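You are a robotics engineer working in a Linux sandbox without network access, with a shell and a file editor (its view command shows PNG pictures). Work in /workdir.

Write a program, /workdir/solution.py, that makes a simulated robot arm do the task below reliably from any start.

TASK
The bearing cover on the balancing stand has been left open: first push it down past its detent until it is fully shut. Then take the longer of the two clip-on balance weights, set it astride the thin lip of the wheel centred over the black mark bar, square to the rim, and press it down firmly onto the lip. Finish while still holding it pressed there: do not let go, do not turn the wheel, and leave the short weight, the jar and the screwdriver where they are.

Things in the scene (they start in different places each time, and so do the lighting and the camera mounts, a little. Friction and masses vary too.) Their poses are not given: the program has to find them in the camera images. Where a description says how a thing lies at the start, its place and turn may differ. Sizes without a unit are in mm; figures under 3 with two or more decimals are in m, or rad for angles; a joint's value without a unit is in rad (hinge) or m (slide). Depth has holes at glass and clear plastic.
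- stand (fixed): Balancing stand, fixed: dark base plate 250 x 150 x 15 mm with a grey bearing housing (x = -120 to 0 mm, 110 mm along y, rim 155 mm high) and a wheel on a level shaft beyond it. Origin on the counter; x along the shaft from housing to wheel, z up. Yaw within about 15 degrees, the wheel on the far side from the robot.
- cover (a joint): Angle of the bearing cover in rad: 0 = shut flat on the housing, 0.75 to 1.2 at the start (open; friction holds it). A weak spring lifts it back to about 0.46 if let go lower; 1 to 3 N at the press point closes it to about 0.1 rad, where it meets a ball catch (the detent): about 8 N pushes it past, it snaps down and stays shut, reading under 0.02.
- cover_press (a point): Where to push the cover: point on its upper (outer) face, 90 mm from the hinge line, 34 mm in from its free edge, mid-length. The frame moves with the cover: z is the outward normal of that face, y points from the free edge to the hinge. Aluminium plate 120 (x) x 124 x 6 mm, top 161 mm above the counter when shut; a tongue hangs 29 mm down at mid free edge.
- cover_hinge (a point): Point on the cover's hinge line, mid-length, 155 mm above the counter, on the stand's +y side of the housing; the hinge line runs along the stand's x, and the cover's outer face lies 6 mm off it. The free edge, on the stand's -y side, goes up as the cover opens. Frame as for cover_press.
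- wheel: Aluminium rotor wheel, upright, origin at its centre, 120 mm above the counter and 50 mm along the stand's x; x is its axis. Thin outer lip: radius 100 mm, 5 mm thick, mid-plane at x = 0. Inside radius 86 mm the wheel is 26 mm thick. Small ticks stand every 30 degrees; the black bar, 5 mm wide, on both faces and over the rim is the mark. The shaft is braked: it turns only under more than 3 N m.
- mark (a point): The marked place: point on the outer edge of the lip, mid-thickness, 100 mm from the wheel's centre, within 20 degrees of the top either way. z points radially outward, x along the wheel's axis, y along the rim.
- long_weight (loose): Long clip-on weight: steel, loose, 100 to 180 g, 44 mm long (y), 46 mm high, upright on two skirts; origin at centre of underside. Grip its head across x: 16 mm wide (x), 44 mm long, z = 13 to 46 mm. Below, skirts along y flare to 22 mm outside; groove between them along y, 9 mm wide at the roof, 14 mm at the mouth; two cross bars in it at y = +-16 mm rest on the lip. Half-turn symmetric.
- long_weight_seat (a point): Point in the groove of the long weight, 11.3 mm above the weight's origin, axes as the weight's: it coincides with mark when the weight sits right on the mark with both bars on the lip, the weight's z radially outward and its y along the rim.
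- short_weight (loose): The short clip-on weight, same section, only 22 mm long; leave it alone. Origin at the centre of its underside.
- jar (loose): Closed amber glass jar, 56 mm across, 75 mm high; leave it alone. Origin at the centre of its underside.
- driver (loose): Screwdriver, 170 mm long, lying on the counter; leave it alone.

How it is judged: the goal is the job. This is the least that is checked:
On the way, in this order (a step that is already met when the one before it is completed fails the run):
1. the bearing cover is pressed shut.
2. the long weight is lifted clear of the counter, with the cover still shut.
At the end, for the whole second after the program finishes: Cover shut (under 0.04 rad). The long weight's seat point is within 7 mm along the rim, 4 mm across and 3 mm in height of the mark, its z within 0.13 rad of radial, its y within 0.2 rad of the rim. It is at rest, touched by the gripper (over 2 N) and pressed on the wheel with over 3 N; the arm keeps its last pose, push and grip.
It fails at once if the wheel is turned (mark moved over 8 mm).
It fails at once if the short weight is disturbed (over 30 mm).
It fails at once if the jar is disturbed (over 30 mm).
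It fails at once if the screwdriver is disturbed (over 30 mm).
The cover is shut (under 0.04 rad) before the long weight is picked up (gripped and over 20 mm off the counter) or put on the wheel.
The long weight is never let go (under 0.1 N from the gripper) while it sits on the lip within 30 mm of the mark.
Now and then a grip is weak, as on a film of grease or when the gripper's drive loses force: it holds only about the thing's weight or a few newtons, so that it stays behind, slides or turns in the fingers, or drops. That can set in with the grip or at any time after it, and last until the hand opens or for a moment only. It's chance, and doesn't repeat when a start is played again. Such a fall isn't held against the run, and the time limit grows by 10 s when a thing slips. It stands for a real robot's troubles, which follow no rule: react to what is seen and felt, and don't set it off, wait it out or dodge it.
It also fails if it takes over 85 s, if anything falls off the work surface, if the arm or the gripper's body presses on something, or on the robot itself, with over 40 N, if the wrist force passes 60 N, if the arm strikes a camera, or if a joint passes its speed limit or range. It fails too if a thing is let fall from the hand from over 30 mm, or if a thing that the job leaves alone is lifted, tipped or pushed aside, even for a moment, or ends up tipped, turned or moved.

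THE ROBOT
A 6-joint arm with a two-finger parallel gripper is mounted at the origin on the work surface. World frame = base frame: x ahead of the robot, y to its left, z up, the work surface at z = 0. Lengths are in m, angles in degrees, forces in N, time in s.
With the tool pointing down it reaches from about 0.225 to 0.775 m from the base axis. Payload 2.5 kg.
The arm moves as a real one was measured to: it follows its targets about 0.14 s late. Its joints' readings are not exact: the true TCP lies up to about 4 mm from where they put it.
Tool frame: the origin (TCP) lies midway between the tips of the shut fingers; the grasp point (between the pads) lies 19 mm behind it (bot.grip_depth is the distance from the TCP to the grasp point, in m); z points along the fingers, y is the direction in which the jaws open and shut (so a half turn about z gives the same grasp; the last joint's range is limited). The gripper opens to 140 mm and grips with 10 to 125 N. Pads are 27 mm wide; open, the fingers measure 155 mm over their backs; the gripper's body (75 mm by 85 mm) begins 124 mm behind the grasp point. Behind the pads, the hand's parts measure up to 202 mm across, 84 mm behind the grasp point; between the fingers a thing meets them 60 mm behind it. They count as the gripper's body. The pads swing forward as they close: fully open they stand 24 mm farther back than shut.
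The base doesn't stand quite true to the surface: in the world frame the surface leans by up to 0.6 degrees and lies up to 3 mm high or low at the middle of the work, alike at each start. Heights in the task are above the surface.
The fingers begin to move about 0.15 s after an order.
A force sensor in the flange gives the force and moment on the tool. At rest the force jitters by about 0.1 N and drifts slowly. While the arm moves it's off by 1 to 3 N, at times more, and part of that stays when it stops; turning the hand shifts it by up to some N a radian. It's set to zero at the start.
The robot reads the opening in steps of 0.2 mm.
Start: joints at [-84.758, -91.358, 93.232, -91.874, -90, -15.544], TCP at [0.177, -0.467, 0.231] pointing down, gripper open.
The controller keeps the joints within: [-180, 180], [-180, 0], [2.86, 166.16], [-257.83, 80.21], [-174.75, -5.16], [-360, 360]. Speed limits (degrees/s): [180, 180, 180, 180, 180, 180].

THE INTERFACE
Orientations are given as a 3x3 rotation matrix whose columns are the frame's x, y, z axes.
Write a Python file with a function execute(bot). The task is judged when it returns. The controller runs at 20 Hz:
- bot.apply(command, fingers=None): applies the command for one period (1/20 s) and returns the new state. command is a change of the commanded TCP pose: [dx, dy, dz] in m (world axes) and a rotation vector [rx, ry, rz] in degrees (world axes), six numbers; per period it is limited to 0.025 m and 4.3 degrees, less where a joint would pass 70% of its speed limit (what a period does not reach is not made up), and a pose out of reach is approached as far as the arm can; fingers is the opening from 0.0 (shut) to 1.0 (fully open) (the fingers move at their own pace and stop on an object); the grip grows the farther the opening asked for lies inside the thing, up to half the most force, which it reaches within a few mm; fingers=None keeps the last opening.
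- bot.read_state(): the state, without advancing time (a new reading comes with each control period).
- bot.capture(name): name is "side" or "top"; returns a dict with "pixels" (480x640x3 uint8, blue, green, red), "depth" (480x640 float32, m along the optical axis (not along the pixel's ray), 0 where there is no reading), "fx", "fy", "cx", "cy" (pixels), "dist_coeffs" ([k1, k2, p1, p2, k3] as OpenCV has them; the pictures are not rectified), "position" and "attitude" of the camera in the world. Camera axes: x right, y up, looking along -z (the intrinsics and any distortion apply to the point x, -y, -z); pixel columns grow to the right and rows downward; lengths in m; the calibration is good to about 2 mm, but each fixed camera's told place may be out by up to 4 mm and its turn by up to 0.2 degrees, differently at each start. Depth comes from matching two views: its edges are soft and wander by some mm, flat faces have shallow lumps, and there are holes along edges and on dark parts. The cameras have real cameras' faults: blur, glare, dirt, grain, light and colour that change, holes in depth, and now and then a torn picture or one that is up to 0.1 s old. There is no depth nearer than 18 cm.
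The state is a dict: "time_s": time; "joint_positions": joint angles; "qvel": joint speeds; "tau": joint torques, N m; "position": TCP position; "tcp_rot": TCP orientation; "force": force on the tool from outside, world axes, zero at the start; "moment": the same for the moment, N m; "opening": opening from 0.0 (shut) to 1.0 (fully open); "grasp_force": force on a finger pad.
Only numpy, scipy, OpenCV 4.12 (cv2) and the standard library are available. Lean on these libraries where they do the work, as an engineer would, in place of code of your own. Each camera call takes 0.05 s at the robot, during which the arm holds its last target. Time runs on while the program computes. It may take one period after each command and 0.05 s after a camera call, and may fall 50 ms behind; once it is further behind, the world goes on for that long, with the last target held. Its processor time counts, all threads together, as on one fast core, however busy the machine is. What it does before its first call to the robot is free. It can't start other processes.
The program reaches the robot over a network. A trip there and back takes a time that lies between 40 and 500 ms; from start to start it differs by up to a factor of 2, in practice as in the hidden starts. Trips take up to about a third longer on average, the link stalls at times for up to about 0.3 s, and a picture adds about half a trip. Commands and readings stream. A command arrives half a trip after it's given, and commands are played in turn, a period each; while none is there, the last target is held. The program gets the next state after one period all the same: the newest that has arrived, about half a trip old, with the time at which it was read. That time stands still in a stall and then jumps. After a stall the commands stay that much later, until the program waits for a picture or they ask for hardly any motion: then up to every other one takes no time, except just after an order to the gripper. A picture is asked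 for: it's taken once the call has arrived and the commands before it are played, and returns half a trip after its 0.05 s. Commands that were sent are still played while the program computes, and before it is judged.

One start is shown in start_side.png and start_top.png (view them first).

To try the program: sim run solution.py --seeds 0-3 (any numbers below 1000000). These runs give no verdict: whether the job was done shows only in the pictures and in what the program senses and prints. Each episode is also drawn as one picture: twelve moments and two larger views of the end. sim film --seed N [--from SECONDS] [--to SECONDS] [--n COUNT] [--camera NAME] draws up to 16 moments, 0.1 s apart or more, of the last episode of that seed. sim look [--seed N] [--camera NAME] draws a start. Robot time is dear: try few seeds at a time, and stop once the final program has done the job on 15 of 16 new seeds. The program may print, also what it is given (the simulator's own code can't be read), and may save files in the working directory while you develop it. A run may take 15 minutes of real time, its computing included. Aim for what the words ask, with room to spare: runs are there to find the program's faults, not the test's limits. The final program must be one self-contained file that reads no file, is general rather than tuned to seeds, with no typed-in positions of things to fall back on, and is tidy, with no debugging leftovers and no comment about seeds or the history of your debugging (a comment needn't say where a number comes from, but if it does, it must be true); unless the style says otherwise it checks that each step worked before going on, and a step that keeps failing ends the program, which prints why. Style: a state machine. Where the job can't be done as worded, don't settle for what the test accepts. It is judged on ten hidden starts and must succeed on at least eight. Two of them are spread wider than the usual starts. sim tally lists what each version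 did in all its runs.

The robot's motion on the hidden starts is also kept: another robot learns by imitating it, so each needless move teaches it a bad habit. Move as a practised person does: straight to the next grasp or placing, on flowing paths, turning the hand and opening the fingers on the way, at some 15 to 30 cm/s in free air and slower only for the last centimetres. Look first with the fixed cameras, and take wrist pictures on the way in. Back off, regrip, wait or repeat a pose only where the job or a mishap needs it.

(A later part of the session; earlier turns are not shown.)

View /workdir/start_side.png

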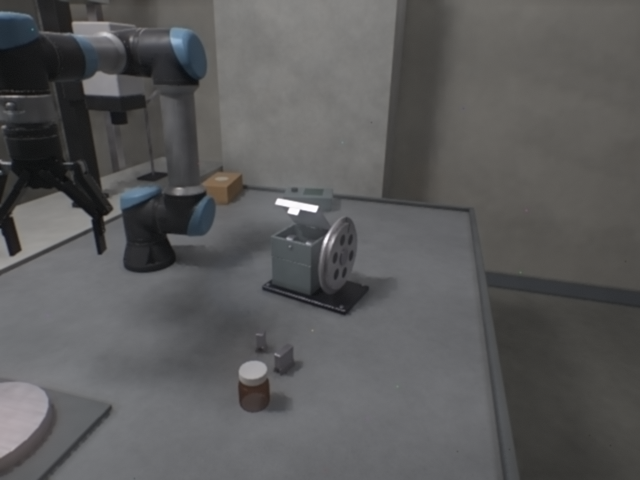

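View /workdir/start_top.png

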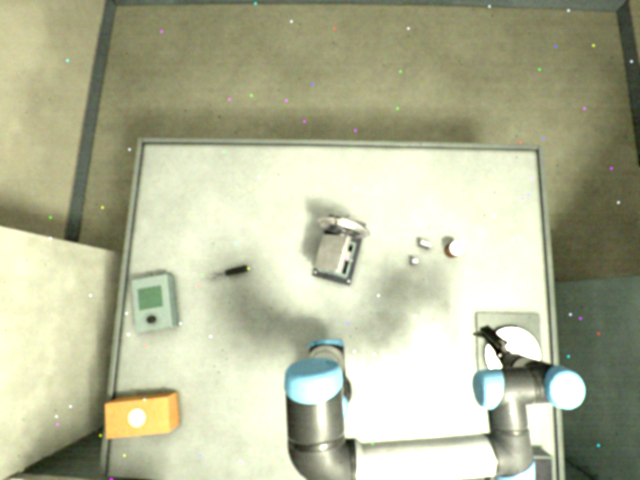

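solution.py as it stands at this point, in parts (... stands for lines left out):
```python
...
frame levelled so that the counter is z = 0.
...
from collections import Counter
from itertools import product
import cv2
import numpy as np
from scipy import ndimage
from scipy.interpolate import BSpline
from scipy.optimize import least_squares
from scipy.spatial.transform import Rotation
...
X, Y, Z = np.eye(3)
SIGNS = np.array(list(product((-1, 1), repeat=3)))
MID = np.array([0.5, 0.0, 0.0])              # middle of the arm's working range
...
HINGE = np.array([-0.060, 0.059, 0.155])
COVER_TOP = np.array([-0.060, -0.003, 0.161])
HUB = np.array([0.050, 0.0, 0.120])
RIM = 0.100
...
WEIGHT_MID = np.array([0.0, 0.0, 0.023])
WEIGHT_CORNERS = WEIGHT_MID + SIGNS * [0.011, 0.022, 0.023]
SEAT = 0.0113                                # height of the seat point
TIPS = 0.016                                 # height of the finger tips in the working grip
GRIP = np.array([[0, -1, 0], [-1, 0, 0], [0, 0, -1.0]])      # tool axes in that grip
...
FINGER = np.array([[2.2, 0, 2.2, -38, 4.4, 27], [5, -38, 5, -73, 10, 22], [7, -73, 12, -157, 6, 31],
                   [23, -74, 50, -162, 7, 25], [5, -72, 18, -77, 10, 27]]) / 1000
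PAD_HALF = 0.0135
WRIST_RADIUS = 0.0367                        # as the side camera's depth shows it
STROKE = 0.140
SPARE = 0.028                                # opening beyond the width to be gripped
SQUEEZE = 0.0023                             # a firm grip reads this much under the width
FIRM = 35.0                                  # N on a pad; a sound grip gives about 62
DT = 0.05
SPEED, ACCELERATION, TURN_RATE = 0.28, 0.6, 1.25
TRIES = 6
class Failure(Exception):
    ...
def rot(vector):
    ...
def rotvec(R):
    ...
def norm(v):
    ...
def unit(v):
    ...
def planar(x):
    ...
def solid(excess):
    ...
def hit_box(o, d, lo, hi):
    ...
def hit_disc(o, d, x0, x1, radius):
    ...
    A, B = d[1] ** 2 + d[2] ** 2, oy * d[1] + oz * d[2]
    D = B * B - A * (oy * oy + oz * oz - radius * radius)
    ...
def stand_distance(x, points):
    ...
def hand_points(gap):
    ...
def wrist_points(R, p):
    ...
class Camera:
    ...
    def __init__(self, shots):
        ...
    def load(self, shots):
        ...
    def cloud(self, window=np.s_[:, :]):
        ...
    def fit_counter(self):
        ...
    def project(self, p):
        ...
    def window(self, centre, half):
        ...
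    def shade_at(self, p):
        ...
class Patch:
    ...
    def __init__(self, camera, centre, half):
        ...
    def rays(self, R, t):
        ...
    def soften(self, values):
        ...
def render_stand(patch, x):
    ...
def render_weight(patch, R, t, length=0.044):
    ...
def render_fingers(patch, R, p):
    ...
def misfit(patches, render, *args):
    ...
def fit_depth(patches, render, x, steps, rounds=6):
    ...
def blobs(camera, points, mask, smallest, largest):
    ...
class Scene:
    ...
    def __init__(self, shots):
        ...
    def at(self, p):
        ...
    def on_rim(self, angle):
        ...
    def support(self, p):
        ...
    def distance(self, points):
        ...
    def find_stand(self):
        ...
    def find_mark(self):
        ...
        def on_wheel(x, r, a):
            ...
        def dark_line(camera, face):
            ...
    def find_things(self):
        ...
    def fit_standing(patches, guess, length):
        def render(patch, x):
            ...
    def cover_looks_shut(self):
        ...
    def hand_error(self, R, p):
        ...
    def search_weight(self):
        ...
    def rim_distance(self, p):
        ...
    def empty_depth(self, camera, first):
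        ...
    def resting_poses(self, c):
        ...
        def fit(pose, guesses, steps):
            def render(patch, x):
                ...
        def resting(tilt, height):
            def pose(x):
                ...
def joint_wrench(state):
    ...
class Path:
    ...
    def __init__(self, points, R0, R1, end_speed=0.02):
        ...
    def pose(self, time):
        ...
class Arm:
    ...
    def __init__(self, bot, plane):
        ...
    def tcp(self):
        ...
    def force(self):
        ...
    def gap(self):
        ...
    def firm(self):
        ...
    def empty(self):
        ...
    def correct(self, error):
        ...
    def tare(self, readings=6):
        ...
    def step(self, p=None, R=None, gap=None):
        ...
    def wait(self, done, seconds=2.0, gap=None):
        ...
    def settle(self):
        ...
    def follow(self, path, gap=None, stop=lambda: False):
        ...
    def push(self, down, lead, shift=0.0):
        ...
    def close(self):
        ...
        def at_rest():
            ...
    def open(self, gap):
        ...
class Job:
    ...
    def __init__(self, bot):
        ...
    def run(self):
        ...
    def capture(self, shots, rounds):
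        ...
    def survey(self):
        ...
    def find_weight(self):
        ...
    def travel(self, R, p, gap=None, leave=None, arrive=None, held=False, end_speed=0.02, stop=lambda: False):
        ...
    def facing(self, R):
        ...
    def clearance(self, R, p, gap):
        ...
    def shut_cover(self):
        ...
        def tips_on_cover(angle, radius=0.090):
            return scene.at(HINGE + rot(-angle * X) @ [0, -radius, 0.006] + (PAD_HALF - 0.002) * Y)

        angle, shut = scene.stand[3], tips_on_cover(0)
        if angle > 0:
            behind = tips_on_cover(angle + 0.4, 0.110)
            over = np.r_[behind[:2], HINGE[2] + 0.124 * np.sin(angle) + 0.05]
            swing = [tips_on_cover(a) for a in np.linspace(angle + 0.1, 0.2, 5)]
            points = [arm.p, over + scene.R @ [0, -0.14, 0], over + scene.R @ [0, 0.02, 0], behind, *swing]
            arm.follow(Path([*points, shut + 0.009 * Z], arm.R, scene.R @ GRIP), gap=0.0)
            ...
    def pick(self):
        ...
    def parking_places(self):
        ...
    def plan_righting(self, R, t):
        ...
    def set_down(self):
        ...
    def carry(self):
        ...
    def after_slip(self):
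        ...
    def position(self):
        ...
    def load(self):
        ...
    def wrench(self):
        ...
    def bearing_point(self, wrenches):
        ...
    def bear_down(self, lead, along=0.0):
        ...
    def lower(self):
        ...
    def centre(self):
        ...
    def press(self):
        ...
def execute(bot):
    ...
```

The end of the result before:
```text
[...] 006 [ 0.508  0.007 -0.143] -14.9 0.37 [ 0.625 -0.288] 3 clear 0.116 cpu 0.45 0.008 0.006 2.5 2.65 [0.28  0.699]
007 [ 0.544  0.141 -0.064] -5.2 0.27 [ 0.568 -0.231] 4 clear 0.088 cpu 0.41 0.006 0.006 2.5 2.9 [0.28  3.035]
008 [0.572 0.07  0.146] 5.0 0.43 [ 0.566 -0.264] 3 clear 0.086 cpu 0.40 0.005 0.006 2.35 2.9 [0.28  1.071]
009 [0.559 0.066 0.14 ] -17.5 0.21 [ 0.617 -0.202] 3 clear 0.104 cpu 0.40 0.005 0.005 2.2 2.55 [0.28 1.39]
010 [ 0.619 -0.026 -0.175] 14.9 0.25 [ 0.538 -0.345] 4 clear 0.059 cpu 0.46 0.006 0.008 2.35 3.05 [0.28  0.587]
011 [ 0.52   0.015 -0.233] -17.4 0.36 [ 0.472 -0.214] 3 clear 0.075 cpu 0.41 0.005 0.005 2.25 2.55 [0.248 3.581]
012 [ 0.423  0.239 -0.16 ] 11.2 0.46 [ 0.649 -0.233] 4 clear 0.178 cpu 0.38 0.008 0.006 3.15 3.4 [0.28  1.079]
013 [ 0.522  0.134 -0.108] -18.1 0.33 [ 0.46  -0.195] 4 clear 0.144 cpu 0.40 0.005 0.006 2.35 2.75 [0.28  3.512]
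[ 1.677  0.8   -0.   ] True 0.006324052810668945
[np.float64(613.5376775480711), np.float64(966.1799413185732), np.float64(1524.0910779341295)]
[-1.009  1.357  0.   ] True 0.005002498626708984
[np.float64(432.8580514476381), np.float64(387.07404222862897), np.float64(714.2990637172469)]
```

```bash
cd /workdir; cat solution.py dev.py > d.py; sim run d.py --seeds 2-5
```

```text
seed 2: ran (23.17 s, 0.49 s of it while the program computed)
  peaks (forces smoothed over 0.04 s; joint_speed as a share of its limit): {'wrist_N': 32.77, 'joint_speed': 0.36}
  printed:
      [  1.8] survey stand [ 0.474  0.136 -0.204  1.025] mark -9.1 (0.43) w [ 0.463 -0.398  0.   ]
    The cover is shut.
      [  8.1] shut_cover corr [ 1.5  2.1 -5.2]
      [ 11.6] pick gap 13.7 
      [ 15.0] carry 
      [ 18.0] lower pos [ 0.1  0.  -0.6] F [-0.6  0.2  5.9]
      [ 19.3] centre pos [ 0.5  1.5 -0.9] F [-0.4 -0.7 10.2]
    The weight is pressed on the mark with 12 N.
      [ 20.0] press pos [ 0.6  1.8 -0.9] F [ 0.   2.2 12.4] cop [-6.9 -9.2]
      after 1 s: load 12.3
      logs/r_47368.pkl
seed 3: ran (27.62 s, 0.82 s of it while the program computed)
  peaks (forces smoothed over 0.04 s; joint_speed as a share of its limit): {'wrist_N': 28.02, 'joint_speed': 0.25}
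  printed:
      [  2.0] survey stand [0.586 0.086 0.032 0.792] mark 2.2 (0.27) w [ 0.49  -0.224  0.   ]
    The cover is shut.
      [  8.3] shut_cover corr [-0.6 -0.5 -5.4]
      [ 11.2] pick gap 13.7 
      [ 11.8] carry 
    The weight has slipped in the fingers.
      [ 12.2] after_slip 
      [ 15.2] find_weight [([0.0, 0.0, 1.0], [0.0, 0.0, 1.0]), ([0.0, 0.0, -1.0], [0.0, 0.0, -1.0]), ([0.9, 0.3, 0.0], [0.0, 1.0, 0.0]), ([-0.9, -0.4, 0.0], [0.0, 1.0, 0.0])][ 0.489 -0.219  0.   ]
      [ 16.8] pick gap 13.7 
      [ 19.6] carry 
      [ 22.2] lower pos [0.1 0.  1.6] F [-1.   0.5  5.4]
      [ 23.6] centre pos [0.3 1.6 1.4] F [ 0.4 -1.4  8.2]
    The weight is pressed on the mark with 10 N.
      [ 24.4] press pos [0.4 1.6 1.3] F [-0.1  2.4 10.1] cop [-2.5 -6.3]
      after 1 s: load 10.3
      logs/r_58611.pkl
seed 4: ran (23.44 s, 0.5 s of it while the program computed)
  peaks (forces smoothed over 0.04 s; joint_speed as a share of its limit): {'wrist_N': 25.9, 'joint_speed': 0.28}
  printed:
      [  1.6] survey stand [ 0.598  0.103 -0.213  1.035] mark 4.9 (0.40) w [ 0.555 -0.336  0.   ]
    The cover is shut.
      [  8.7] shut_cover corr [-3.9 -3.3 -3.4]
      [ 11.9] pick gap 13.7 
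      [ 15.1] carry 
      [ 17.7] lower pos [0.1 0.  0.1] F [-0.8  0.8  5.8]
      [ 19.6] centre pos [ 0.2 -3.6 -0.4] F [-0.2  2.8  7.7]
    The weight is pressed on the mark with 10 N.
      [ 20.4] press pos [ 0.4 -3.5 -0.4] F [-0.7 -0.4 10. ] cop [-6.3  5.1]
      after 1 s: load 10.0
      logs/r_59770.pkl
seed 5: ran (26.26 s, 0.53 s of it while the program computed)
  peaks (forces smoothed over 0.04 s; joint_speed as a share of its limit): {'wrist_N': 26.23, 'joint_speed': 0.5}
  printed:
      [  2.3] survey stand [ 0.633 -0.008 -0.103  0.779] mark 4.8 (0.21) w [ 0.516 -0.218  0.   ]
    The cover is shut.
      [ 10.7] shut_cover corr [-2.5 -2.7 -0.4]
      [ 13.3] pick gap 13.7 
      [ 16.0] carry 
      [ 19.4] lower pos [0.  0.  0.3] F [-0.8  0.1  5.5]
      [ 21.6] centre pos [ 0.3  4.1 -0.2] F [ 0.7 -2.   7.7]
    The weight is pressed on the mark with 10 N.
      [ 22.9] press pos [ 0.3  4.  -0.3] F [0.4 1.4 9.7] cop [-1.  -9.9]
      after 1 s: load 10.2
      logs/r_63302.pkl
seed 2 drawn, picture: /workdir/pics/film_26_2.png
seed 3 drawn, picture: /workdir/pics/film_26_3.png
seed 4 drawn, picture: /workdir/pics/film_26_4.png
seed 5 drawn, picture: /workdir/pics/film_26_5.png
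4 run
```

```bash
cd /workdir; cat > rv.py <<'EOF'
import pickle,sys
from solution import *
np.set_printoptions(precision=1,suppress=True)
tiles=[];plots=[]
for f in sys.argv[1:]:
    o=pickle.load(open(f,'rb')); sh=o['shots']
    s=Scene({n:[c for t,m,i,c in sh if t=='survey' and m==n] for n in('side','top')}); s.stand[3]=0
    press=[c for t,m,i,c in sh if t=='shut_cover'][-1]; s.side.load([press])
    edge=[Patch(s.side,s.at([-.06,-.06,.16]),[.045,.02,.02])]; ratio=misfit(edge,render_stand,np.r_[s.stand[:3],0])/misfit(edge,render_stand,np.r_[s.stand[:3],.09])
    end=[c for t,m,i,c in sh if t=='end' and m=='side'][0]; s.side.load([end])
    ratio2=misfit(*(([Patch(s.side,s.at([-.06,-.06,.16]),[.045,.02,.02])],render_stand)),np.r_[s.stand[:3],0])/misfit([Patch(s.side,s.at([-.06,-.06,.16]),[.045,.02,.02])],render_stand,np.r_[s.stand[:3],.09])
    R,t=s.on_rim(s.mark); print(f,'cover ratio %.2f end %.2f'%(ratio,ratio2))
    u,v=s.side.project(t).astype(int); k=7; u0,v0=u-32,v-28
    g=end['pixels'][v0:v0+56,u0:u0+48].astype(float); g=((g-g.min())/np.ptp(g))**.7*255
    g=cv2.resize(g.astype(np.uint8),None,fx=k,fy=k,interpolation=cv2.INTER_CUBIC)
    for q in [[a,-.022,c] for a,c in((-.008,.046),(.008,.046),(-.011,0),(.011,0))]+[[.011,.022,0]]:
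        cv2.circle(g,tuple(((s.side.project(t+R@q)-[u0,v0]+.5)*k).astype(int)),2,(0,0,255),-1)
    cv2.putText(g,f[7:12],(4,16),0,.6,(0,255,255)); tiles.append(g)
    L=o['log']; T=np.array([l[2]['time_s'] for l in L]); P=np.array([l[2]['position'] for l in L]); F=norm(np.array([l[2]['force'] for l in L])); m=np.r_[True,np.diff(T)>0]; T,P,F=T[m],P[m],F[m]
    V=norm(np.diff(P,axis=0))/np.diff(T); im=np.full((170,2016,3),255,np.uint8); sc=2000/max(30,T[-1])
    for x in range(0,int(2000/sc)): cv2.line(im,(int(x*sc),160),(int(x*sc),170),(0,0,0))
    for y,c in((V*500,(255,0,0)),(F[1:]*4,(0,0,255)),(P[1:,2]*450,(0,160,0))): cv2.polylines(im,[np.c_[T[1:]*sc,160-y].astype(np.int32)],False,c)
    plots.append(im)
while len(tiles)%6: tiles.append(tiles[0]*0)
cv2.imwrite('v.png',np.vstack([np.hstack(tiles[i:i+6]) for i in range(0,len(tiles),6)]+plots[:6]))
EOF
python3 rv.py logs/r_{47368,58611,59770,63302}.pkl
```

View /workdir/v.png

```text
logs/r_47368.pkl cover ratio 0.47 end 0.27
logs/r_58611.pkl cover ratio 0.42 end 0.37
logs/r_59770.pkl cover ratio 0.41 end 0.40
logs/r_63302.pkl cover ratio 0.38 end 0.21
```

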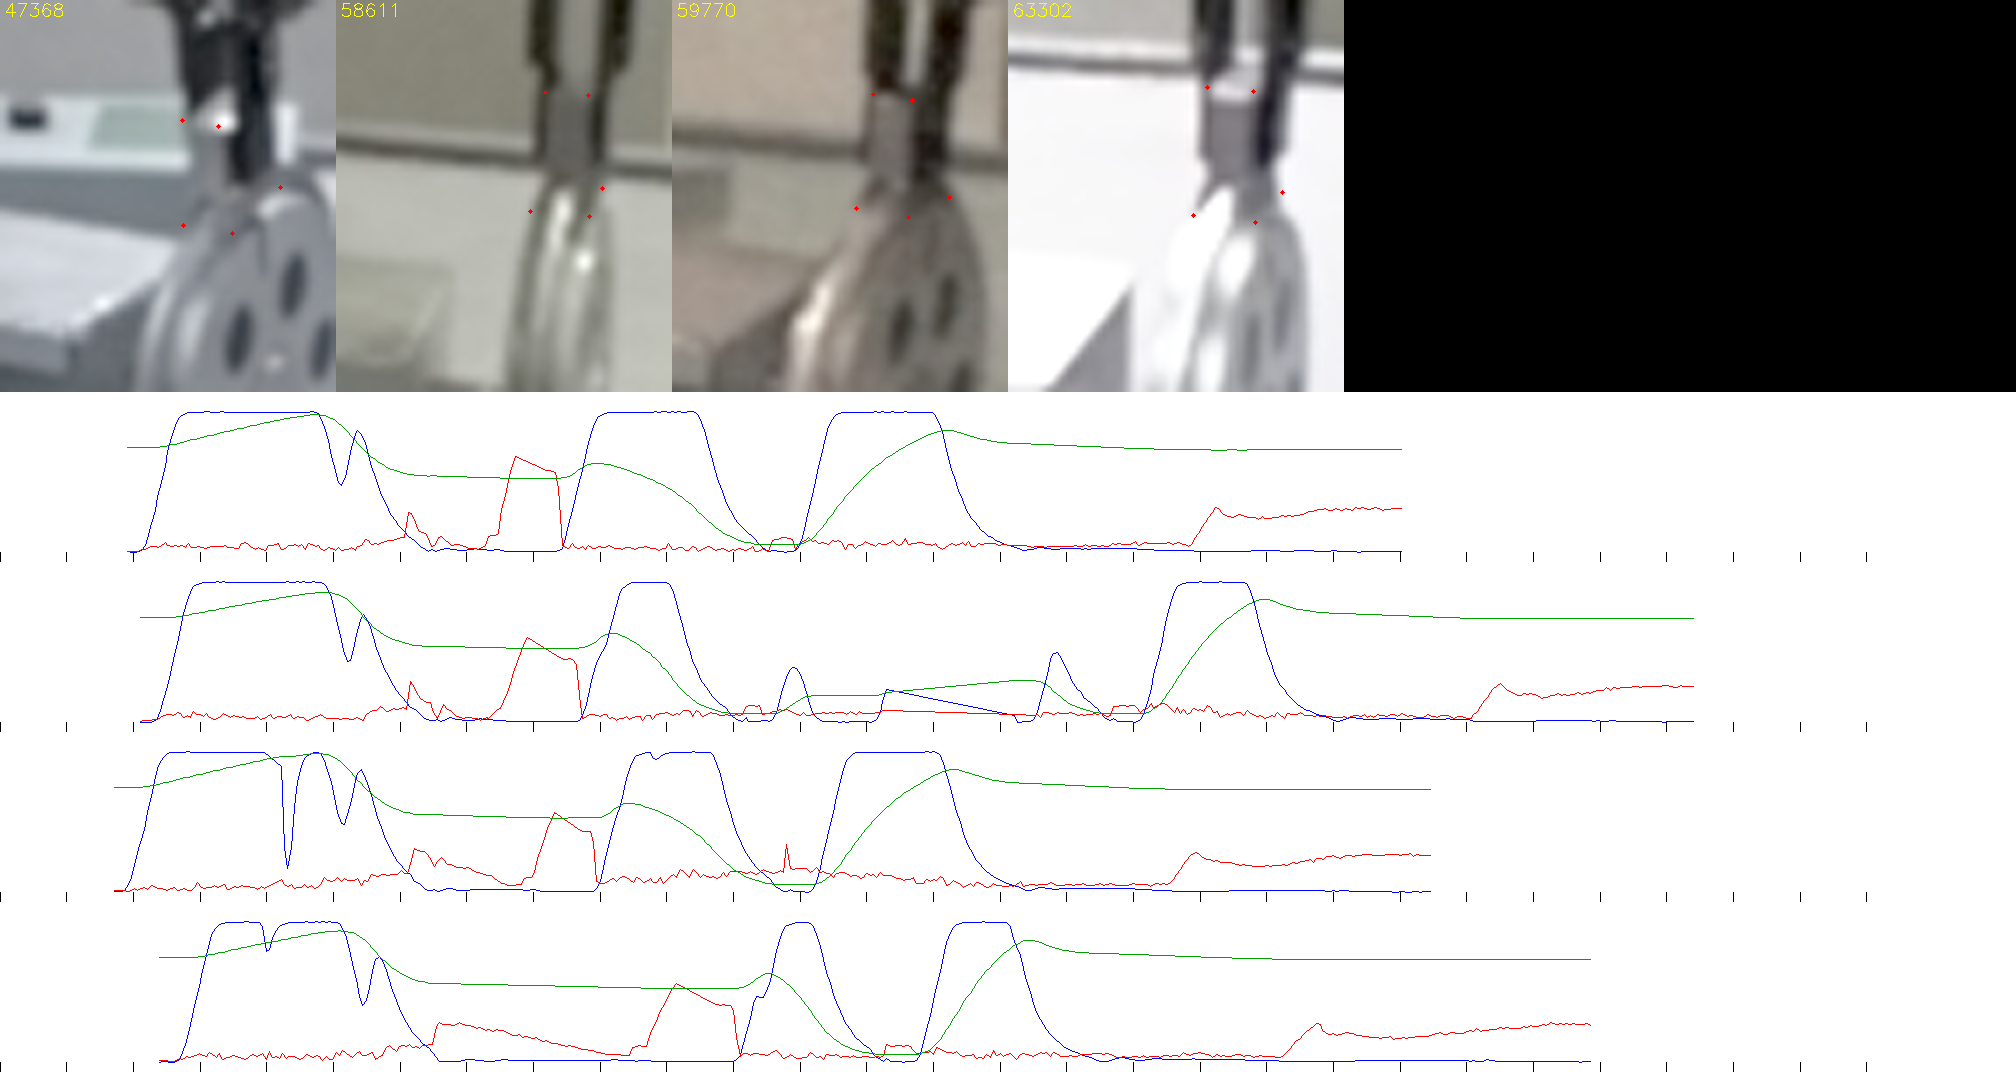

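```bash
cd /workdir; sed -i 's/shut + 0.009 \* Z\]/shut + 0.0065 * Z]/' solution.py
cat > f1.py <<'EOF'

def FAULT(s,f):
    if s.tag=='carry' and not s.done:
        a=s.job.arm; s.k=getattr(s,'k',0)
        if s.k==0: s.p0=getattr(s,'p0',a.p.copy())
        frac=norm(a.p-s.p0)/norm(s.job.seat-s.p0)
        want=[.3,.5,.65,.8][int(s.job.scene.stand[0]*1e3)%4]
        if s.k or frac>want:
            s.k+=1
            if s.k==1: print('  inject drop at',want,a.p.round(3))
            if s.k>5: s.done=True; return f
            return .0175/.14
    return f
EOF
cat solution.py f1.py dev.py > d.py; sim run d.py --seeds 8-11
```

```text
seed 8: ran (62.99 s, 1.62 s of it while the program computed)
  peaks (forces smoothed over 0.04 s; joint_speed as a share of its limit): {'wrist_N': 27.15, 'joint_speed': 0.61}
  printed:
      [  2.1] survey stand [0.572 0.07  0.146 1.153] mark 5.0 (0.43) w [ 0.566 -0.264  0.   ]
    The cover is shut.
      [  8.5] shut_cover corr [-0.7 -1.1 -3.2]
      [ 11.4] pick gap 13.7 
      inject drop at 0.3 [ 0.575 -0.205  0.129]
      [ 12.9] carry 
    The weight has slipped in the fingers.
      [ 13.4] after_slip 
      [ 15.8] find_weight [([0.0, 0.0, 1.0], [0.0, 0.0, 1.0]), ([-0.9, -0.4, 0.0], [0.0, 1.0, 0.0]), ([0.0, 0.0, -1.0], [0.0, 0.0, -1.0]), ([1.0, -0.1, 0.0], [0.0, 1.0, 0.0])][0.302 0.617 0.   ]
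    The grip is not as expected (opening 0.0 mm).
      [ 20.3] pick gap 0.0 
      [ 23.5] find_weight [([-0.7, 0.7, -0.1], [-1.0, 0.0, -0.1]), ([0.6, 0.8, -0.1], [-1.0, 0.0, -0.1]), ([-0.8, -0.6, -0.1], [-1.0, 0.0, -0.1]), ([0.7, -0.7, -0.1], [-1.0, 0.0, -0.1])][ 0.541 -0.206  0.011]
    The grip is not as expected (opening 40.2 mm).
      [ 29.0] pick gap 71.4 lean 45 -> 49 at [ 0.565 -0.267  0.023]
      [ 31.8] pick gap 42.3 lean 30 -> 64 at [ 0.566 -0.264  0.02 ]
      [ 35.9] set_down 
      [ 39.2] find_weight [([-0.2, 1.0, 0.0], [0.0, 1.0, 0.0]), ([0.2, -1.0, 0.0], [0.0, 1.0, 0.0]), ([0.0, 0.0, 1.0], [0.0, 0.0, 1.0]), ([0.0, -0.0, -1.0], [0.0, 0.0, -1.0])][ 0.57  -0.285  0.022]
      [ 42.1] pick gap 13.5 lean 30 -> 60 at [ 0.571 -0.262  0.028]
      [ 46.0] set_down 
      [ 49.2] find_weight [([0.0, 0.0, 1.0], [0.0, 0.0, 1.0]), ([-0.9, -0.3, 0.0], [0.0, 1.0, 0.0]), ([1.0, 0.3, 0.0], [0.0, 1.0, 0.0]), ([0.0, 0.0, -1.0], [0.0, 0.0, -1.0])][ 0.565 -0.263  0.   ]
      [ 51.3] pick gap 13.7 
      [ 54.2] carry 
      [ 57.2] lower pos [ 0.1 -0.1  0.4] F [-0.4  0.3  6. ]
      [ 58.4] centre pos [ 0.3 -1.2  0.3] F [-0.1  1.6  8.4]
    The weight is pressed on the mark with 10 N.
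      [ 59.7] press pos [ 0.4 -1.2  0.2] F [ 0.3 -0.9  9.9] cop [-0.2  8.1]
      after 1 s: load 11.1
      logs/r_57232.pkl
seed 9: ran (42.43 s, 1.42 s of it while the program computed)
  peaks (forces smoothed over 0.04 s; joint_speed as a share of its limit): {'wrist_N': 29.24, 'joint_speed': 0.68}
  printed:
      [  2.3] survey stand [0.559 0.066 0.14  1.066] mark -17.5 (0.21) w [ 0.617 -0.202  0.   ]
    The cover is shut.
      [  9.8] shut_cover corr [-0.9 -1.6  0. ]
      [ 12.7] pick gap 13.7 
      inject drop at 0.65 [ 0.616 -0.104  0.201]
      [ 14.5] carry 
    The weight has slipped in the fingers.
      [ 14.9] after_slip 
      [ 18.2] find_weight [([0.0, 0.0, -1.0], [0.0, 0.0, -1.0]), ([1.0, 0.1, 0.0], [0.0, 1.0, 0.0]), ([-1.0, -0.2, 0.0], [0.0, 1.0, 0.0]), ([0.0, 0.0, 1.0], [0.0, 0.0, 1.0])][0.332 0.625 0.046]
    The grip is not as expected (opening 0.0 mm).
      [ 22.7] pick gap 0.0 lean 45 -> 45 at [ 0.62  -0.202  0.014]
      [ 26.2] find_weight [([0.0, 0.0, 1.0], [0.0, 0.0, 1.0]), ([1.0, 0.1, 0.0], [0.0, 1.0, 0.0]), ([-1.0, -0.1, 0.0], [0.0, 1.0, 0.0]), ([0.0, -0.0, -1.0], [0.0, 0.0, -1.0])][0.322 0.624 0.   ]
    The grip is not as expected (opening 0.0 mm).
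      [ 28.4] pick gap 0.0 
      [ 31.9] find_weight [([0.0, 0.0, 1.0], [0.0, 0.0, 1.0]), ([1.0, -0.2, 0.0], [0.0, 1.0, 0.0]), ([-0.7, -0.7, 0.0], [0.0, 1.0, 0.0]), ([0.0, 0.0, -1.0], [0.0, 0.0, -1.0])][0.329 0.622 0.   ]
    The grip is not as expected (opening 0.0 mm).
      [ 35.4] pick gap 0.0 
      [ 39.0] find_weight [([-0.0, -0.0, -1.0], [0.0, 0.0, -1.0]), ([0.0, -1.0, 0.0], [0.0, 1.0, 0.0]), ([0.0, 1.0, 0.0], [0.0, 1.0, 0.0]), ([0.0, 0.0, 1.0], [0.0, 0.0, 1.0])][0.576 0.023 0.061]
      [ 39.0] pick gap 43.9 
      [ 39.0] pick gap 43.9 
    Stopped: the step 'pick' has not worked in 6 tries
      after 1 s: load 0.6
      logs/r_55898.pkl
seed 10: stopped at 62.42 s: the program stopped with an error, or used up its computing time (62.42 s, 2.62 s of it while the program computed)
  peaks (forces smoothed over 0.04 s; joint_speed as a share of its limit): {'wrist_N': 25.85, 'joint_speed': 0.4}
  printed:
    Traceback (most recent call last):
      File "/workdir/d.py", line 1075, in execute
        pickle.dump(dict(log=spy.log,shots=spy.shots,frame=job.frame,seat=job.seat,tilt=job.arm.tilt,stand=job.scene.stand,mark=job.scene.mark),open(name,'wb'))
        ~~~~~~~~~~~^^^^^^^^^^^^^^^^^^^^^^^^^^^^^^^^^^^^^^^^^^^^^^^^^^^^^^^^^^^^^^^^^^^^^^^^^^^^^^^^^^^^^^^^^^^^^^^^^^^^^^^^^^^^^^^^^^^^^^^^^^^^^^^^^^^^^^^^^^^^^
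    OSError: [Errno 27] File too large
      [  1.9] survey stand [ 0.619 -0.026 -0.175  0.989] mark 14.9 (0.25) w [ 0.538 -0.345  0.   ]
    The cover is shut.
      [  8.8] shut_cover corr [-1.7  1.1  0.3]
      [ 11.7] pick gap 13.7 
      inject drop at 0.8 [ 0.618 -0.14   0.27 ]
      [ 13.9] carry 
    The weight has slipped in the fingers.
      [ 14.3] after_slip 
      [ 17.0] find_weight [([0.0, 0.0, -1.0], [0.0, 0.0, -1.0]), ([-0.2, -1.0, 0.0], [0.0, 1.0, 0.0]), ([0.2, 1.0, 0.0], [0.0, 1.0, 0.0]), ([0.0, 0.0, 1.0], [0.0, 0.0, 1.0])][ 0.606 -0.261  0.046]
      [ 20.0] pick gap 19.3 lean 45 -> 45 at [ 0.536 -0.348  0.014]
      [ 24.0] set_down 
      [ 27.0] find_weight [([-0.7, -0.8, 0.0], [0.0, 1.0, 0.0]), ([0.7, 0.7, 0.0], [0.0, 1.0, 0.0]), ([0.0, 0.0, 1.0], [0.0, 0.0, 1.0]), ([0.0, 0.0, -1.0], [0.0, 0.0, -1.0])][ 0.553 -0.326  0.022]
      [ 29.5] pick gap 13.7 lean 45 -> 45 at [ 0.534 -0.349  0.026]
      [ 32.9] set_down 
      [ 35.8] find_weight [([-0.6, -0.8, 0.0], [0.0, 1.0, 0.0]), ([0.7, 0.7, 0.0], [0.0, 1.0, 0.0]), ([0.0, 0.0, 1.0], [0.0, 0.0, 1.0]), ([0.0, 0.0, -1.0], [0.0, 0.0, -1.0])][ 0.553 -0.326  0.022]
      [ 38.2] pick gap 13.5 lean 45 -> 45 at [ 0.535 -0.349  0.026]
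      [ 41.6] set_down 
      [ 44.6] find_weight [([0.6, 0.8, 0.0], [0.0, 1.0, 0.0]), ([-0.6, -0.8, 0.0], [0.0, 1.0, 0.0]), ([0.0, 0.0, 1.0], [0.0, 0.0, 1.0]), ([0.0, 0.0, -1.0], [0.0, 0.0, -1.0])][ 0.524 -0.361  0.022]
      [ 46.1] pick gap 13.5 lean 45 -> 45 at [ 0.542 -0.341  0.026]
      [ 49.1] set_down 
      [ 52.0] find_weight [([0.7, 0.7, 0.0], [0.0, 1.0, 0.0]), ([0.0, 0.0, 1.0], [0.0, 0.0, 1.0]), ([-0.7, -0.8, 0.0], [0.0, 1.0, 0.0]), ([0.0, 0.0, -1.0], [0.0, 0.0, -1.0])][ 0.521 -0.361  0.022]
      [ 54.5] pick gap 13.5 lean 45 -> 45 at [ 0.542 -0.341  0.026]
      [ 57.6] set_down 
      [ 60.6] find_weight [([-0.7, -0.7, 0.0], [0.0, 1.0, 0.0]), ([0.7, 0.7, 0.0], [0.0, 1.0, 0.0]), ([0.0, 0.0, -1.0], [0.0, 0.0, -1.0]), ([0.0, 0.0, 1.0], [0.0, 0.0, 1.0])][ 0.554 -0.33   0.022]
    Stopped: the step 'pick' has not worked in 6 tries
      after 1 s: load 1.9
      logs/r_61939.pkl
seed 11: ran (44.68 s, 1.07 s of it while the program computed)
  peaks (forces smoothed over 0.04 s; joint_speed as a share of its limit): {'wrist_N': 29.54, 'joint_speed': 0.68}
  printed:
      [  1.7] survey stand [ 0.52   0.015 -0.233  0.821] mark -17.4 (0.36) w [ 0.472 -0.214  0.   ]
    The cover is shut.
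      [  8.1] shut_cover corr [-3.7 -2.2  0.1]
      [ 10.9] pick gap 13.7 
      inject drop at 0.3 [ 0.483 -0.193  0.11 ]
      [ 12.2] carry 
    The weight has slipped in the fingers.
      [ 12.6] after_slip 
      [ 14.7] find_weight [([-0.1, -1.0, 0.0], [0.0, 1.0, 0.0]), ([-0.0, -0.0, -1.0], [0.0, 0.0, -1.0]), ([0.0, 0.0, 1.0], [0.0, 0.0, 1.0]), ([0.2, 1.0, 0.0], [0.0, 1.0, 0.0])][ 0.438 -0.116  0.022]
      [ 16.9] pick gap 13.7 lean 45 -> 45 at [ 0.477 -0.217  0.026]
      [ 22.4] set_down 
      [ 25.2] find_weight [([0.0, 0.0, 1.0], [0.0, 0.0, 1.0]), ([0.8, -0.6, 0.0], [0.0, 1.0, 0.0]), ([0.0, -0.0, -1.0], [0.0, 0.0, -1.0]), ([-0.9, 0.5, 0.0], [0.0, 1.0, 0.0])][ 0.471 -0.212  0.   ]
      [ 27.0] pick gap 13.5 
      [ 29.5] carry 
      [ 33.1] lower pos [-1.6  1.2  2.4] F [-0.9  0.2  5.5]
      [ 37.3] centre pos [-1.6 11.7  2.9] F [-0.4 -1.3  3.3]
    The weight is pressed on the mark with 11 N.
      [ 41.6] press pos [-1.4  6.5  2. ] F [-1.9  0.3 11.4] cop [ -0.6 -19.7]
      after 1 s: load 12.0
      logs/r_52009.pkl
seed 8 drawn, picture: /workdir/pics/film_30_8.png
seed 9 drawn, picture: /workdir/pics/film_30_9.png
seed 10 drawn, picture: /workdir/pics/film_30_10.png
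seed 11 drawn, picture: /workdir/pics/film_30_11.png
4 run
```

```bash
cd /workdir; ls -la logs/r_*; cat > fv.py <<'EOF'
import pickle,sys
from solution import *
def groups(o):
    G=[];last=None
    for t,n,i,c in o['shots']:
        if t in('find_weight','end'):
            if i!=last: G.append({'side':[],'top':[]}); last=i
            G[-1][n].append(c)
    return G
if __name__=='__main__':
  rows=[]
  for f in sys.argv[1:]:
    o=pickle.load(open(f,'rb'))
    ims=[cv2.resize((255*(g['side'][0]['pixels'][170:400,190:400]/255.)**.6).astype(np.uint8),None,fx=1.9,fy=1.9,interpolation=cv2.INTER_CUBIC) for g in groups(o)][:5]
    rows.append(np.hstack(ims+[ims[0]*0]*(5-len(ims))))
  cv2.imwrite('v.png',np.vstack(rows))
EOF
python3 fv.py logs/r_{57232,55898,52009}.pkl
cat > l3.py <<'EOF'
import pickle,sys
from solution import *
np.set_printoptions(precision=2,suppress=True,linewidth=200,floatmode='fixed',sign=' ')
o=pickle.load(open(sys.argv[1],'rb')); tags=sys.argv[2].split(','); k=int(sys.argv[3]); F=o['frame']; T=o['tilt']
lo=[l for l in o['log'] if l[0]=='lower'] or [l for l in o['log'] if l[0]=='carry'][-5:]
w0=np.median([joint_wrench(l[2])@T@F for l in lo],0); f0=np.median([l[2]['force'] for l in lo],0)
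for i,(tag,c,s,p,off) in enumerate(o['log']):
    if tag in tags and i%k==0: print(tag,'%.2f'%s['time_s'],(p-o['seat'])@F*1e3,(s['position']@T+off-o['seat'])@F*1e3,(s['force']-f0)@T@F,(joint_wrench(s)@T@F-w0).ravel(),'%.1f %.1f'%(s['opening']*140,s['grasp_force']))
EOF
python3 l3.py logs/r_52009.pkl lower,centre,press 4
```

View /workdir/v.png

```text
-rw-r--r-- 1 agent agent 15337088 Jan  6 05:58 logs/r_47368.pkl
-rw-r--r-- 1 agent agent 32820906 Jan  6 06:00 logs/r_52009.pkl
-rw-r--r-- 1 agent agent 49895586 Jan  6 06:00 logs/r_55898.pkl
-rw-r--r-- 1 agent agent 50219783 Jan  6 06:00 logs/r_57232.pkl
-rw-r--r-- 1 agent agent 23973942 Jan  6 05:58 logs/r_58611.pkl
-rw-r--r-- 1 agent agent 15346725 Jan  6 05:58 logs/r_59770.pkl
-rw-r--r-- 1 agent agent 67108864 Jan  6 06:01 logs/r_61939.pkl
-rw-r--r-- 1 agent agent 15369751 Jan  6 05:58 logs/r_63302.pkl
lower 29.64 [-0.00 -5.38 13.30] [-1.78 -4.22 15.78] [ 0.00 -0.05 -0.16] [-0.44 -0.05 -0.65 -0.04 -0.23 -0.01] 13.5 62.8
lower 29.85 [-0.00 -5.38 12.53] [-1.78 -4.20 14.36] [ 0.10 -0.04 -0.33] [-0.32 -0.06 -0.48  0.03 -0.17  0.01] 13.5 62.8
lower 30.04 [-0.00 -5.38 11.62] [-1.75 -4.20 13.86] [-0.27 -0.02  0.00] [ 0.08  0.04  0.23 -0.02  0.04 -0.02] 13.5 62.8
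lower 30.24 [-0.00 -5.38 10.85] [-1.77 -4.20 12.82] [-0.52 -0.10 -0.17] [-0.25 -0.02 -0.38 -0.03 -0.16 -0.03] 13.5 62.8
lower 30.44 [-0.00 -5.38  9.98] [-1.76 -4.20 12.10] [-0.30 -0.09  0.04] [ 0.00  0.01  0.11 -0.00  0.00 -0.02] 13.5 62.8
lower 30.64 [-0.00 -5.38  9.16] [-1.77 -4.20 11.21] [ 0.20  0.46  0.00] [ 0.05 -0.05  0.02  0.03  0.03  0.03] 13.5 62.8
lower 30.84 [-0.00 -5.38  8.30] [-1.77 -4.20 10.39] [ 0.06  0.39 -0.21] [ 0.11  0.00  0.15  0.03  0.06  0.01] 13.5 62.8
lower 31.04 [ 0.00 -5.38  7.48] [-1.77 -4.21  9.54] [ 0.73  0.08  0.23] [-0.05 -0.05 -0.08  0.03 -0.05  0.01] 13.5 62.8
lower 31.24 [ 0.00 -5.38  6.64] [-1.77 -4.21  8.72] [-0.12  0.12 -0.23] [ 0.11  0.02 -0.01 -0.03  0.01 -0.01] 13.5 62.8
lower 31.44 [ 0.00 -5.38  5.81] [-1.77 -4.21  7.87] [-0.14  0.24 -0.45] [-0.05 -0.05 -0.02  0.02 -0.04  0.00] 13.5 62.8
lower 31.64 [ 0.00 -5.38  4.95] [-1.77 -4.21  7.04] [ 0.22  0.40 -0.19] [ 0.02  0.09  0.01 -0.02  0.00 -0.01] 13.5 62.8
lower 31.84 [ 0.00 -5.38  4.13] [-1.77 -4.20  6.20] [ 0.52  0.33 -0.14] [ 0.05  0.01  0.04 -0.01  0.03 -0.01] 13.5 62.8
lower 32.05 [ 0.00 -5.38  3.29] [-1.77 -4.21  5.33] [ 0.44  0.22 -0.01] [ 0.04 -0.03  0.05  0.01  0.01  0.01] 13.5 62.8
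lower 32.24 [ 0.00 -5.38  2.46] [-1.77 -4.20  4.53] [ 0.20 -0.30  0.20] [ 0.01 -0.00  0.00 -0.01 -0.03 -0.02] 13.5 62.8
lower 32.45 [-0.00 -5.38  1.88] [-1.77 -4.20  3.66] [ 0.08 -0.44 -0.11] [-0.03  0.02 -0.03 -0.00 -0.02 -0.04] 13.5 62.8
lower 32.64 [-0.00 -5.38  1.40] [-1.77 -4.20  3.03] [ 0.23 -0.21  0.23] [-0.08  0.11 -0.04 -0.04 -0.03 -0.06] 13.5 62.8
lower 32.84 [-0.00 -5.38  1.05] [-1.73 -4.20  2.59] [-0.06  0.17  1.89] [-0.13  0.08  1.95  0.01  0.08  0.02] 13.5 62.9
lower 33.04 [-0.00 -5.38  0.84] [-1.63 -4.18  2.43] [-0.69  0.52  4.54] [-0.66  0.15  4.85  0.05  0.06  0.02] 13.5 63.2
centre 33.24 [-0.00 -5.38  1.27] [-1.57 -4.17  2.33] [-0.67 -0.07  6.31] [-1.06  0.19  6.62  0.04 -0.00  0.01] 13.5 63.5
centre 33.44 [ 0.00 -5.38  1.45] [-1.56 -4.19  2.44] [-0.10  0.08  4.07] [-0.10  0.08  4.45  0.09  0.05  0.01] 13.5 63.4
centre 33.65 [ 0.00 -4.93  1.59] [-1.61 -4.19  2.57] [ 0.67  0.27  2.10] [ 0.55  0.13  2.31  0.05  0.11 -0.01] 13.5 63.1
centre 33.84 [ 0.00 -4.33  1.59] [-1.70 -3.93  2.60] [ 0.21  0.24  0.73] [-0.06 -0.24  1.18  0.10  0.02  0.03] 13.5 63.0
centre 34.04 [ 0.00 -3.73  1.59] [-1.74 -3.37  2.58] [ 0.14 -0.16  0.49] [ 0.06 -0.03  0.47  0.03  0.03  0.00] 13.5 63.0
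centre 34.24 [ 0.00 -3.13  1.59] [-1.77 -2.76  2.53] [ 0.15 -0.08  0.37] [-0.02  0.00  0.10 -0.01  0.02  0.01] 13.5 62.9
centre 34.45 [ 0.00 -2.53  1.59] [-1.77 -2.14  2.53] [-0.32 -0.26 -0.51] [ 0.10  0.08  0.11 -0.02  0.05 -0.02] 13.5 62.9
centre 34.64 [ 0.00 -1.93  1.59] [-1.77 -1.57  2.53] [-0.07 -0.34 -0.55] [-0.01  0.04  0.04 -0.04  0.00 -0.03] 13.5 62.9
centre 34.84 [ 0.00 -1.33  1.59] [-1.77 -0.96  2.53] [ 0.08  0.01 -0.46] [ 0.05  0.03  0.04 -0.00  0.02 -0.02] 13.5 62.9
centre 35.04 [ 0.00 -0.73  1.59] [-1.77 -0.37  2.53] [ 0.18  0.40 -0.37] [ 0.05  0.02  0.06 -0.03  0.04 -0.00] 13.5 62.9
centre 35.25 [ 0.00 -0.13  1.59] [-1.76  0.24  2.56] [-0.04  0.34 -0.30] [ 0.12 -0.08  0.44 -0.00  0.06 -0.01] 13.5 62.9
centre 35.44 [ 0.00  0.47  1.59] [-1.74  0.80  2.59] [-0.04 -0.26  0.21] [-0.02 -0.28  0.73 -0.00  0.01  0.01] 13.5 62.9
centre 35.64 [ 0.00  1.07  1.59] [-1.72  1.38  2.62] [-0.32  0.04  0.36] [ 0.13 -0.29  1.13 -0.04  0.05  0.00] 13.5 62.9
centre 35.84 [ 0.00  1.67  1.59] [-1.70  1.96  2.66] [-0.09 -0.95  0.84] [ 0.01 -0.48  1.49 -0.03 -0.00  0.01] 13.5 62.9
centre 36.05 [ 0.00  2.27  1.59] [-1.68  2.56  2.69] [ 0.21 -0.94  1.25] [ 0.14 -0.47  1.95 -0.05  0.04 -0.04] 13.5 63.0
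centre 36.24 [ 0.00  2.87  1.59] [-1.66  3.12  2.72] [ 0.18 -1.21  1.63] [ 0.10 -0.65  2.30 -0.04  0.04 -0.02] 13.5 63.0
centre 36.44 [ 0.00  3.47  1.59] [-1.64  3.71  2.76] [-0.17 -1.49  2.04] [-0.09 -0.77  2.60 -0.03 -0.01  0.01] 13.5 63.0
centre 36.64 [ 0.00  4.07  1.59] [-1.63  4.30  2.78] [ 0.17 -0.87  2.39] [ 0.01 -0.78  2.87 -0.10 -0.03 -0.02] 13.5 63.0
centre 36.84 [ 0.00  4.67  1.59] [-1.61  4.89  2.82] [ 0.02 -1.76  2.71] [ 0.09 -0.82  3.31 -0.09  0.02 -0.02] 13.5 63.0
centre 37.04 [ 0.00  5.27  1.59] [-1.59  5.47  2.84] [-0.03 -1.50  2.28] [ 0.15 -1.03  3.72 -0.06  0.08  0.03] 13.5 63.1
centre 37.24 [ 0.00  5.87  1.59] [-1.58  6.06  2.88] [ 0.10 -1.60  2.87] [ 0.02 -1.11  3.91 -0.01  0.00  0.03] 13.5 63.1
press 37.44 [ 0.00  6.02  1.86] [-1.56  6.65  2.91] [ 0.09 -1.30  3.16] [ 0.14 -1.06  4.30 -0.11  0.08  0.01] 13.5 63.1
press 37.64 [ 0.00  4.82  1.91] [-1.58  7.13  3.03] [ 0.25 -0.55  2.67] [ 0.65 -0.22  3.34 -0.20  0.22  0.03] 13.5 63.1
press 37.85 [ 0.00  3.62  1.91] [-1.64  6.38  3.07] [-0.03  0.08  2.09] [-0.06  0.26  2.31 -0.06 -0.05 -0.01] 13.5 63.1
press 38.04 [ 0.00  2.42  1.91] [-1.67  5.25  3.02] [-0.39  0.43  1.13] [-0.00  0.11  1.67 -0.04 -0.04 -0.01] 13.5 63.1
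press 38.24 [ 0.00  1.22  1.91] [-1.72  4.03  2.95] [-0.45  0.54  0.21] [-0.01  0.11  1.13 -0.01  0.03  0.00] 13.5 63.0
press 38.44 [ 0.00  0.02  1.84] [-1.75  2.83  2.89] [-0.42  0.25 -0.25] [-0.11 -0.04  0.39  0.01 -0.03  0.01] 13.5 62.9
press 38.64 [ 0.00 -0.00  1.71] [-1.77  1.64  2.81] [ 0.12  0.25 -0.48] [-0.04 -0.39  0.04  0.13 -0.03  0.01] 13.5 62.9
press 38.84 [ 0.00 -0.00  1.58] [-1.76  1.20  2.72] [-0.07  0.29 -0.14] [-0.01 -0.07  0.41  0.03  0.01 -0.04] 13.5 62.9
press 39.04 [ 0.00 -0.00  1.49] [-1.74  1.17  2.64] [ 0.05  0.28  0.90] [-0.17 -0.03  1.12  0.00 -0.01  0.02] 13.5 62.9
press 39.24 [ 0.00 -0.00  1.41] [-1.72  1.18  2.58] [-0.21  0.30  1.27] [-0.17  0.12  1.67 -0.05 -0.01 -0.03] 13.5 62.9
press 39.43 [ 0.00 -0.00  1.35] [-1.70  1.18  2.54] [-0.53  0.59  1.82] [-0.20  0.14  2.03 -0.02 -0.03 -0.05] 13.5 63.0
press 39.64 [ 0.00  0.00  1.25] [-1.68  1.18  2.51] [-0.30  0.54  2.44] [-0.28  0.00  2.55 -0.01  0.03  0.03] 13.5 63.0
press 39.84 [ 0.00  0.00  1.13] [-1.67  1.17  2.46] [-0.52  0.60  2.94] [-0.39  0.06  3.24  0.02  0.01 -0.01] 13.5 63.0
press 40.04 [ 0.00  0.00  1.01] [-1.64  1.16  2.41] [-0.83  0.42  3.66] [-0.47  0.05  4.08 -0.04  0.06 -0.03] 13.5 63.1
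press 40.24 [ 0.00 -0.00  0.88] [-1.61  1.15  2.36] [-1.06  0.84  4.20] [-0.49 -0.00  4.70 -0.12  0.01 -0.02] 13.5 63.2
press 40.44 [ 0.00 -0.00  0.75] [-1.58  1.14  2.31] [-0.84  0.39  5.41] [-0.68  0.12  5.69 -0.14  0.03 -0.05] 13.5 63.3
press 40.64 [ 0.00  0.00  0.61] [-1.55  1.13  2.26] [-0.82  0.64  6.44] [-0.97 -0.02  6.66 -0.10 -0.01 -0.02] 13.5 63.4
press 40.85 [ 0.00  0.00  0.48] [-1.51  1.12  2.20] [-1.22  0.43  7.16] [-0.96  0.08  7.57 -0.19  0.01 -0.03] 13.5 63.5
press 41.04 [ 0.00 -0.00  0.34] [-1.48  1.12  2.15] [-0.84  0.01  8.46] [-0.81 -0.09  8.52 -0.14  0.04 -0.03] 13.5 63.6
press 41.25 [ 0.00  0.00  0.21] [-1.45  1.12  2.09] [-1.42  0.45  9.31] [-1.36  0.07  9.76 -0.18  0.05 -0.01] 13.5 63.7
press 41.44 [ 0.00 -0.00  0.10] [-1.40  1.10  2.05] [-1.13  0.49 10.19] [-1.18 -0.02 10.43 -0.25  0.02 -0.02] 13.5 63.8
press 41.65 [ 0.00  0.00  0.04] [-1.38  1.11  2.00] [-1.76  0.17 11.25] [-1.59  0.04 11.49 -0.21  0.02 -0.02] 13.5 63.9
```

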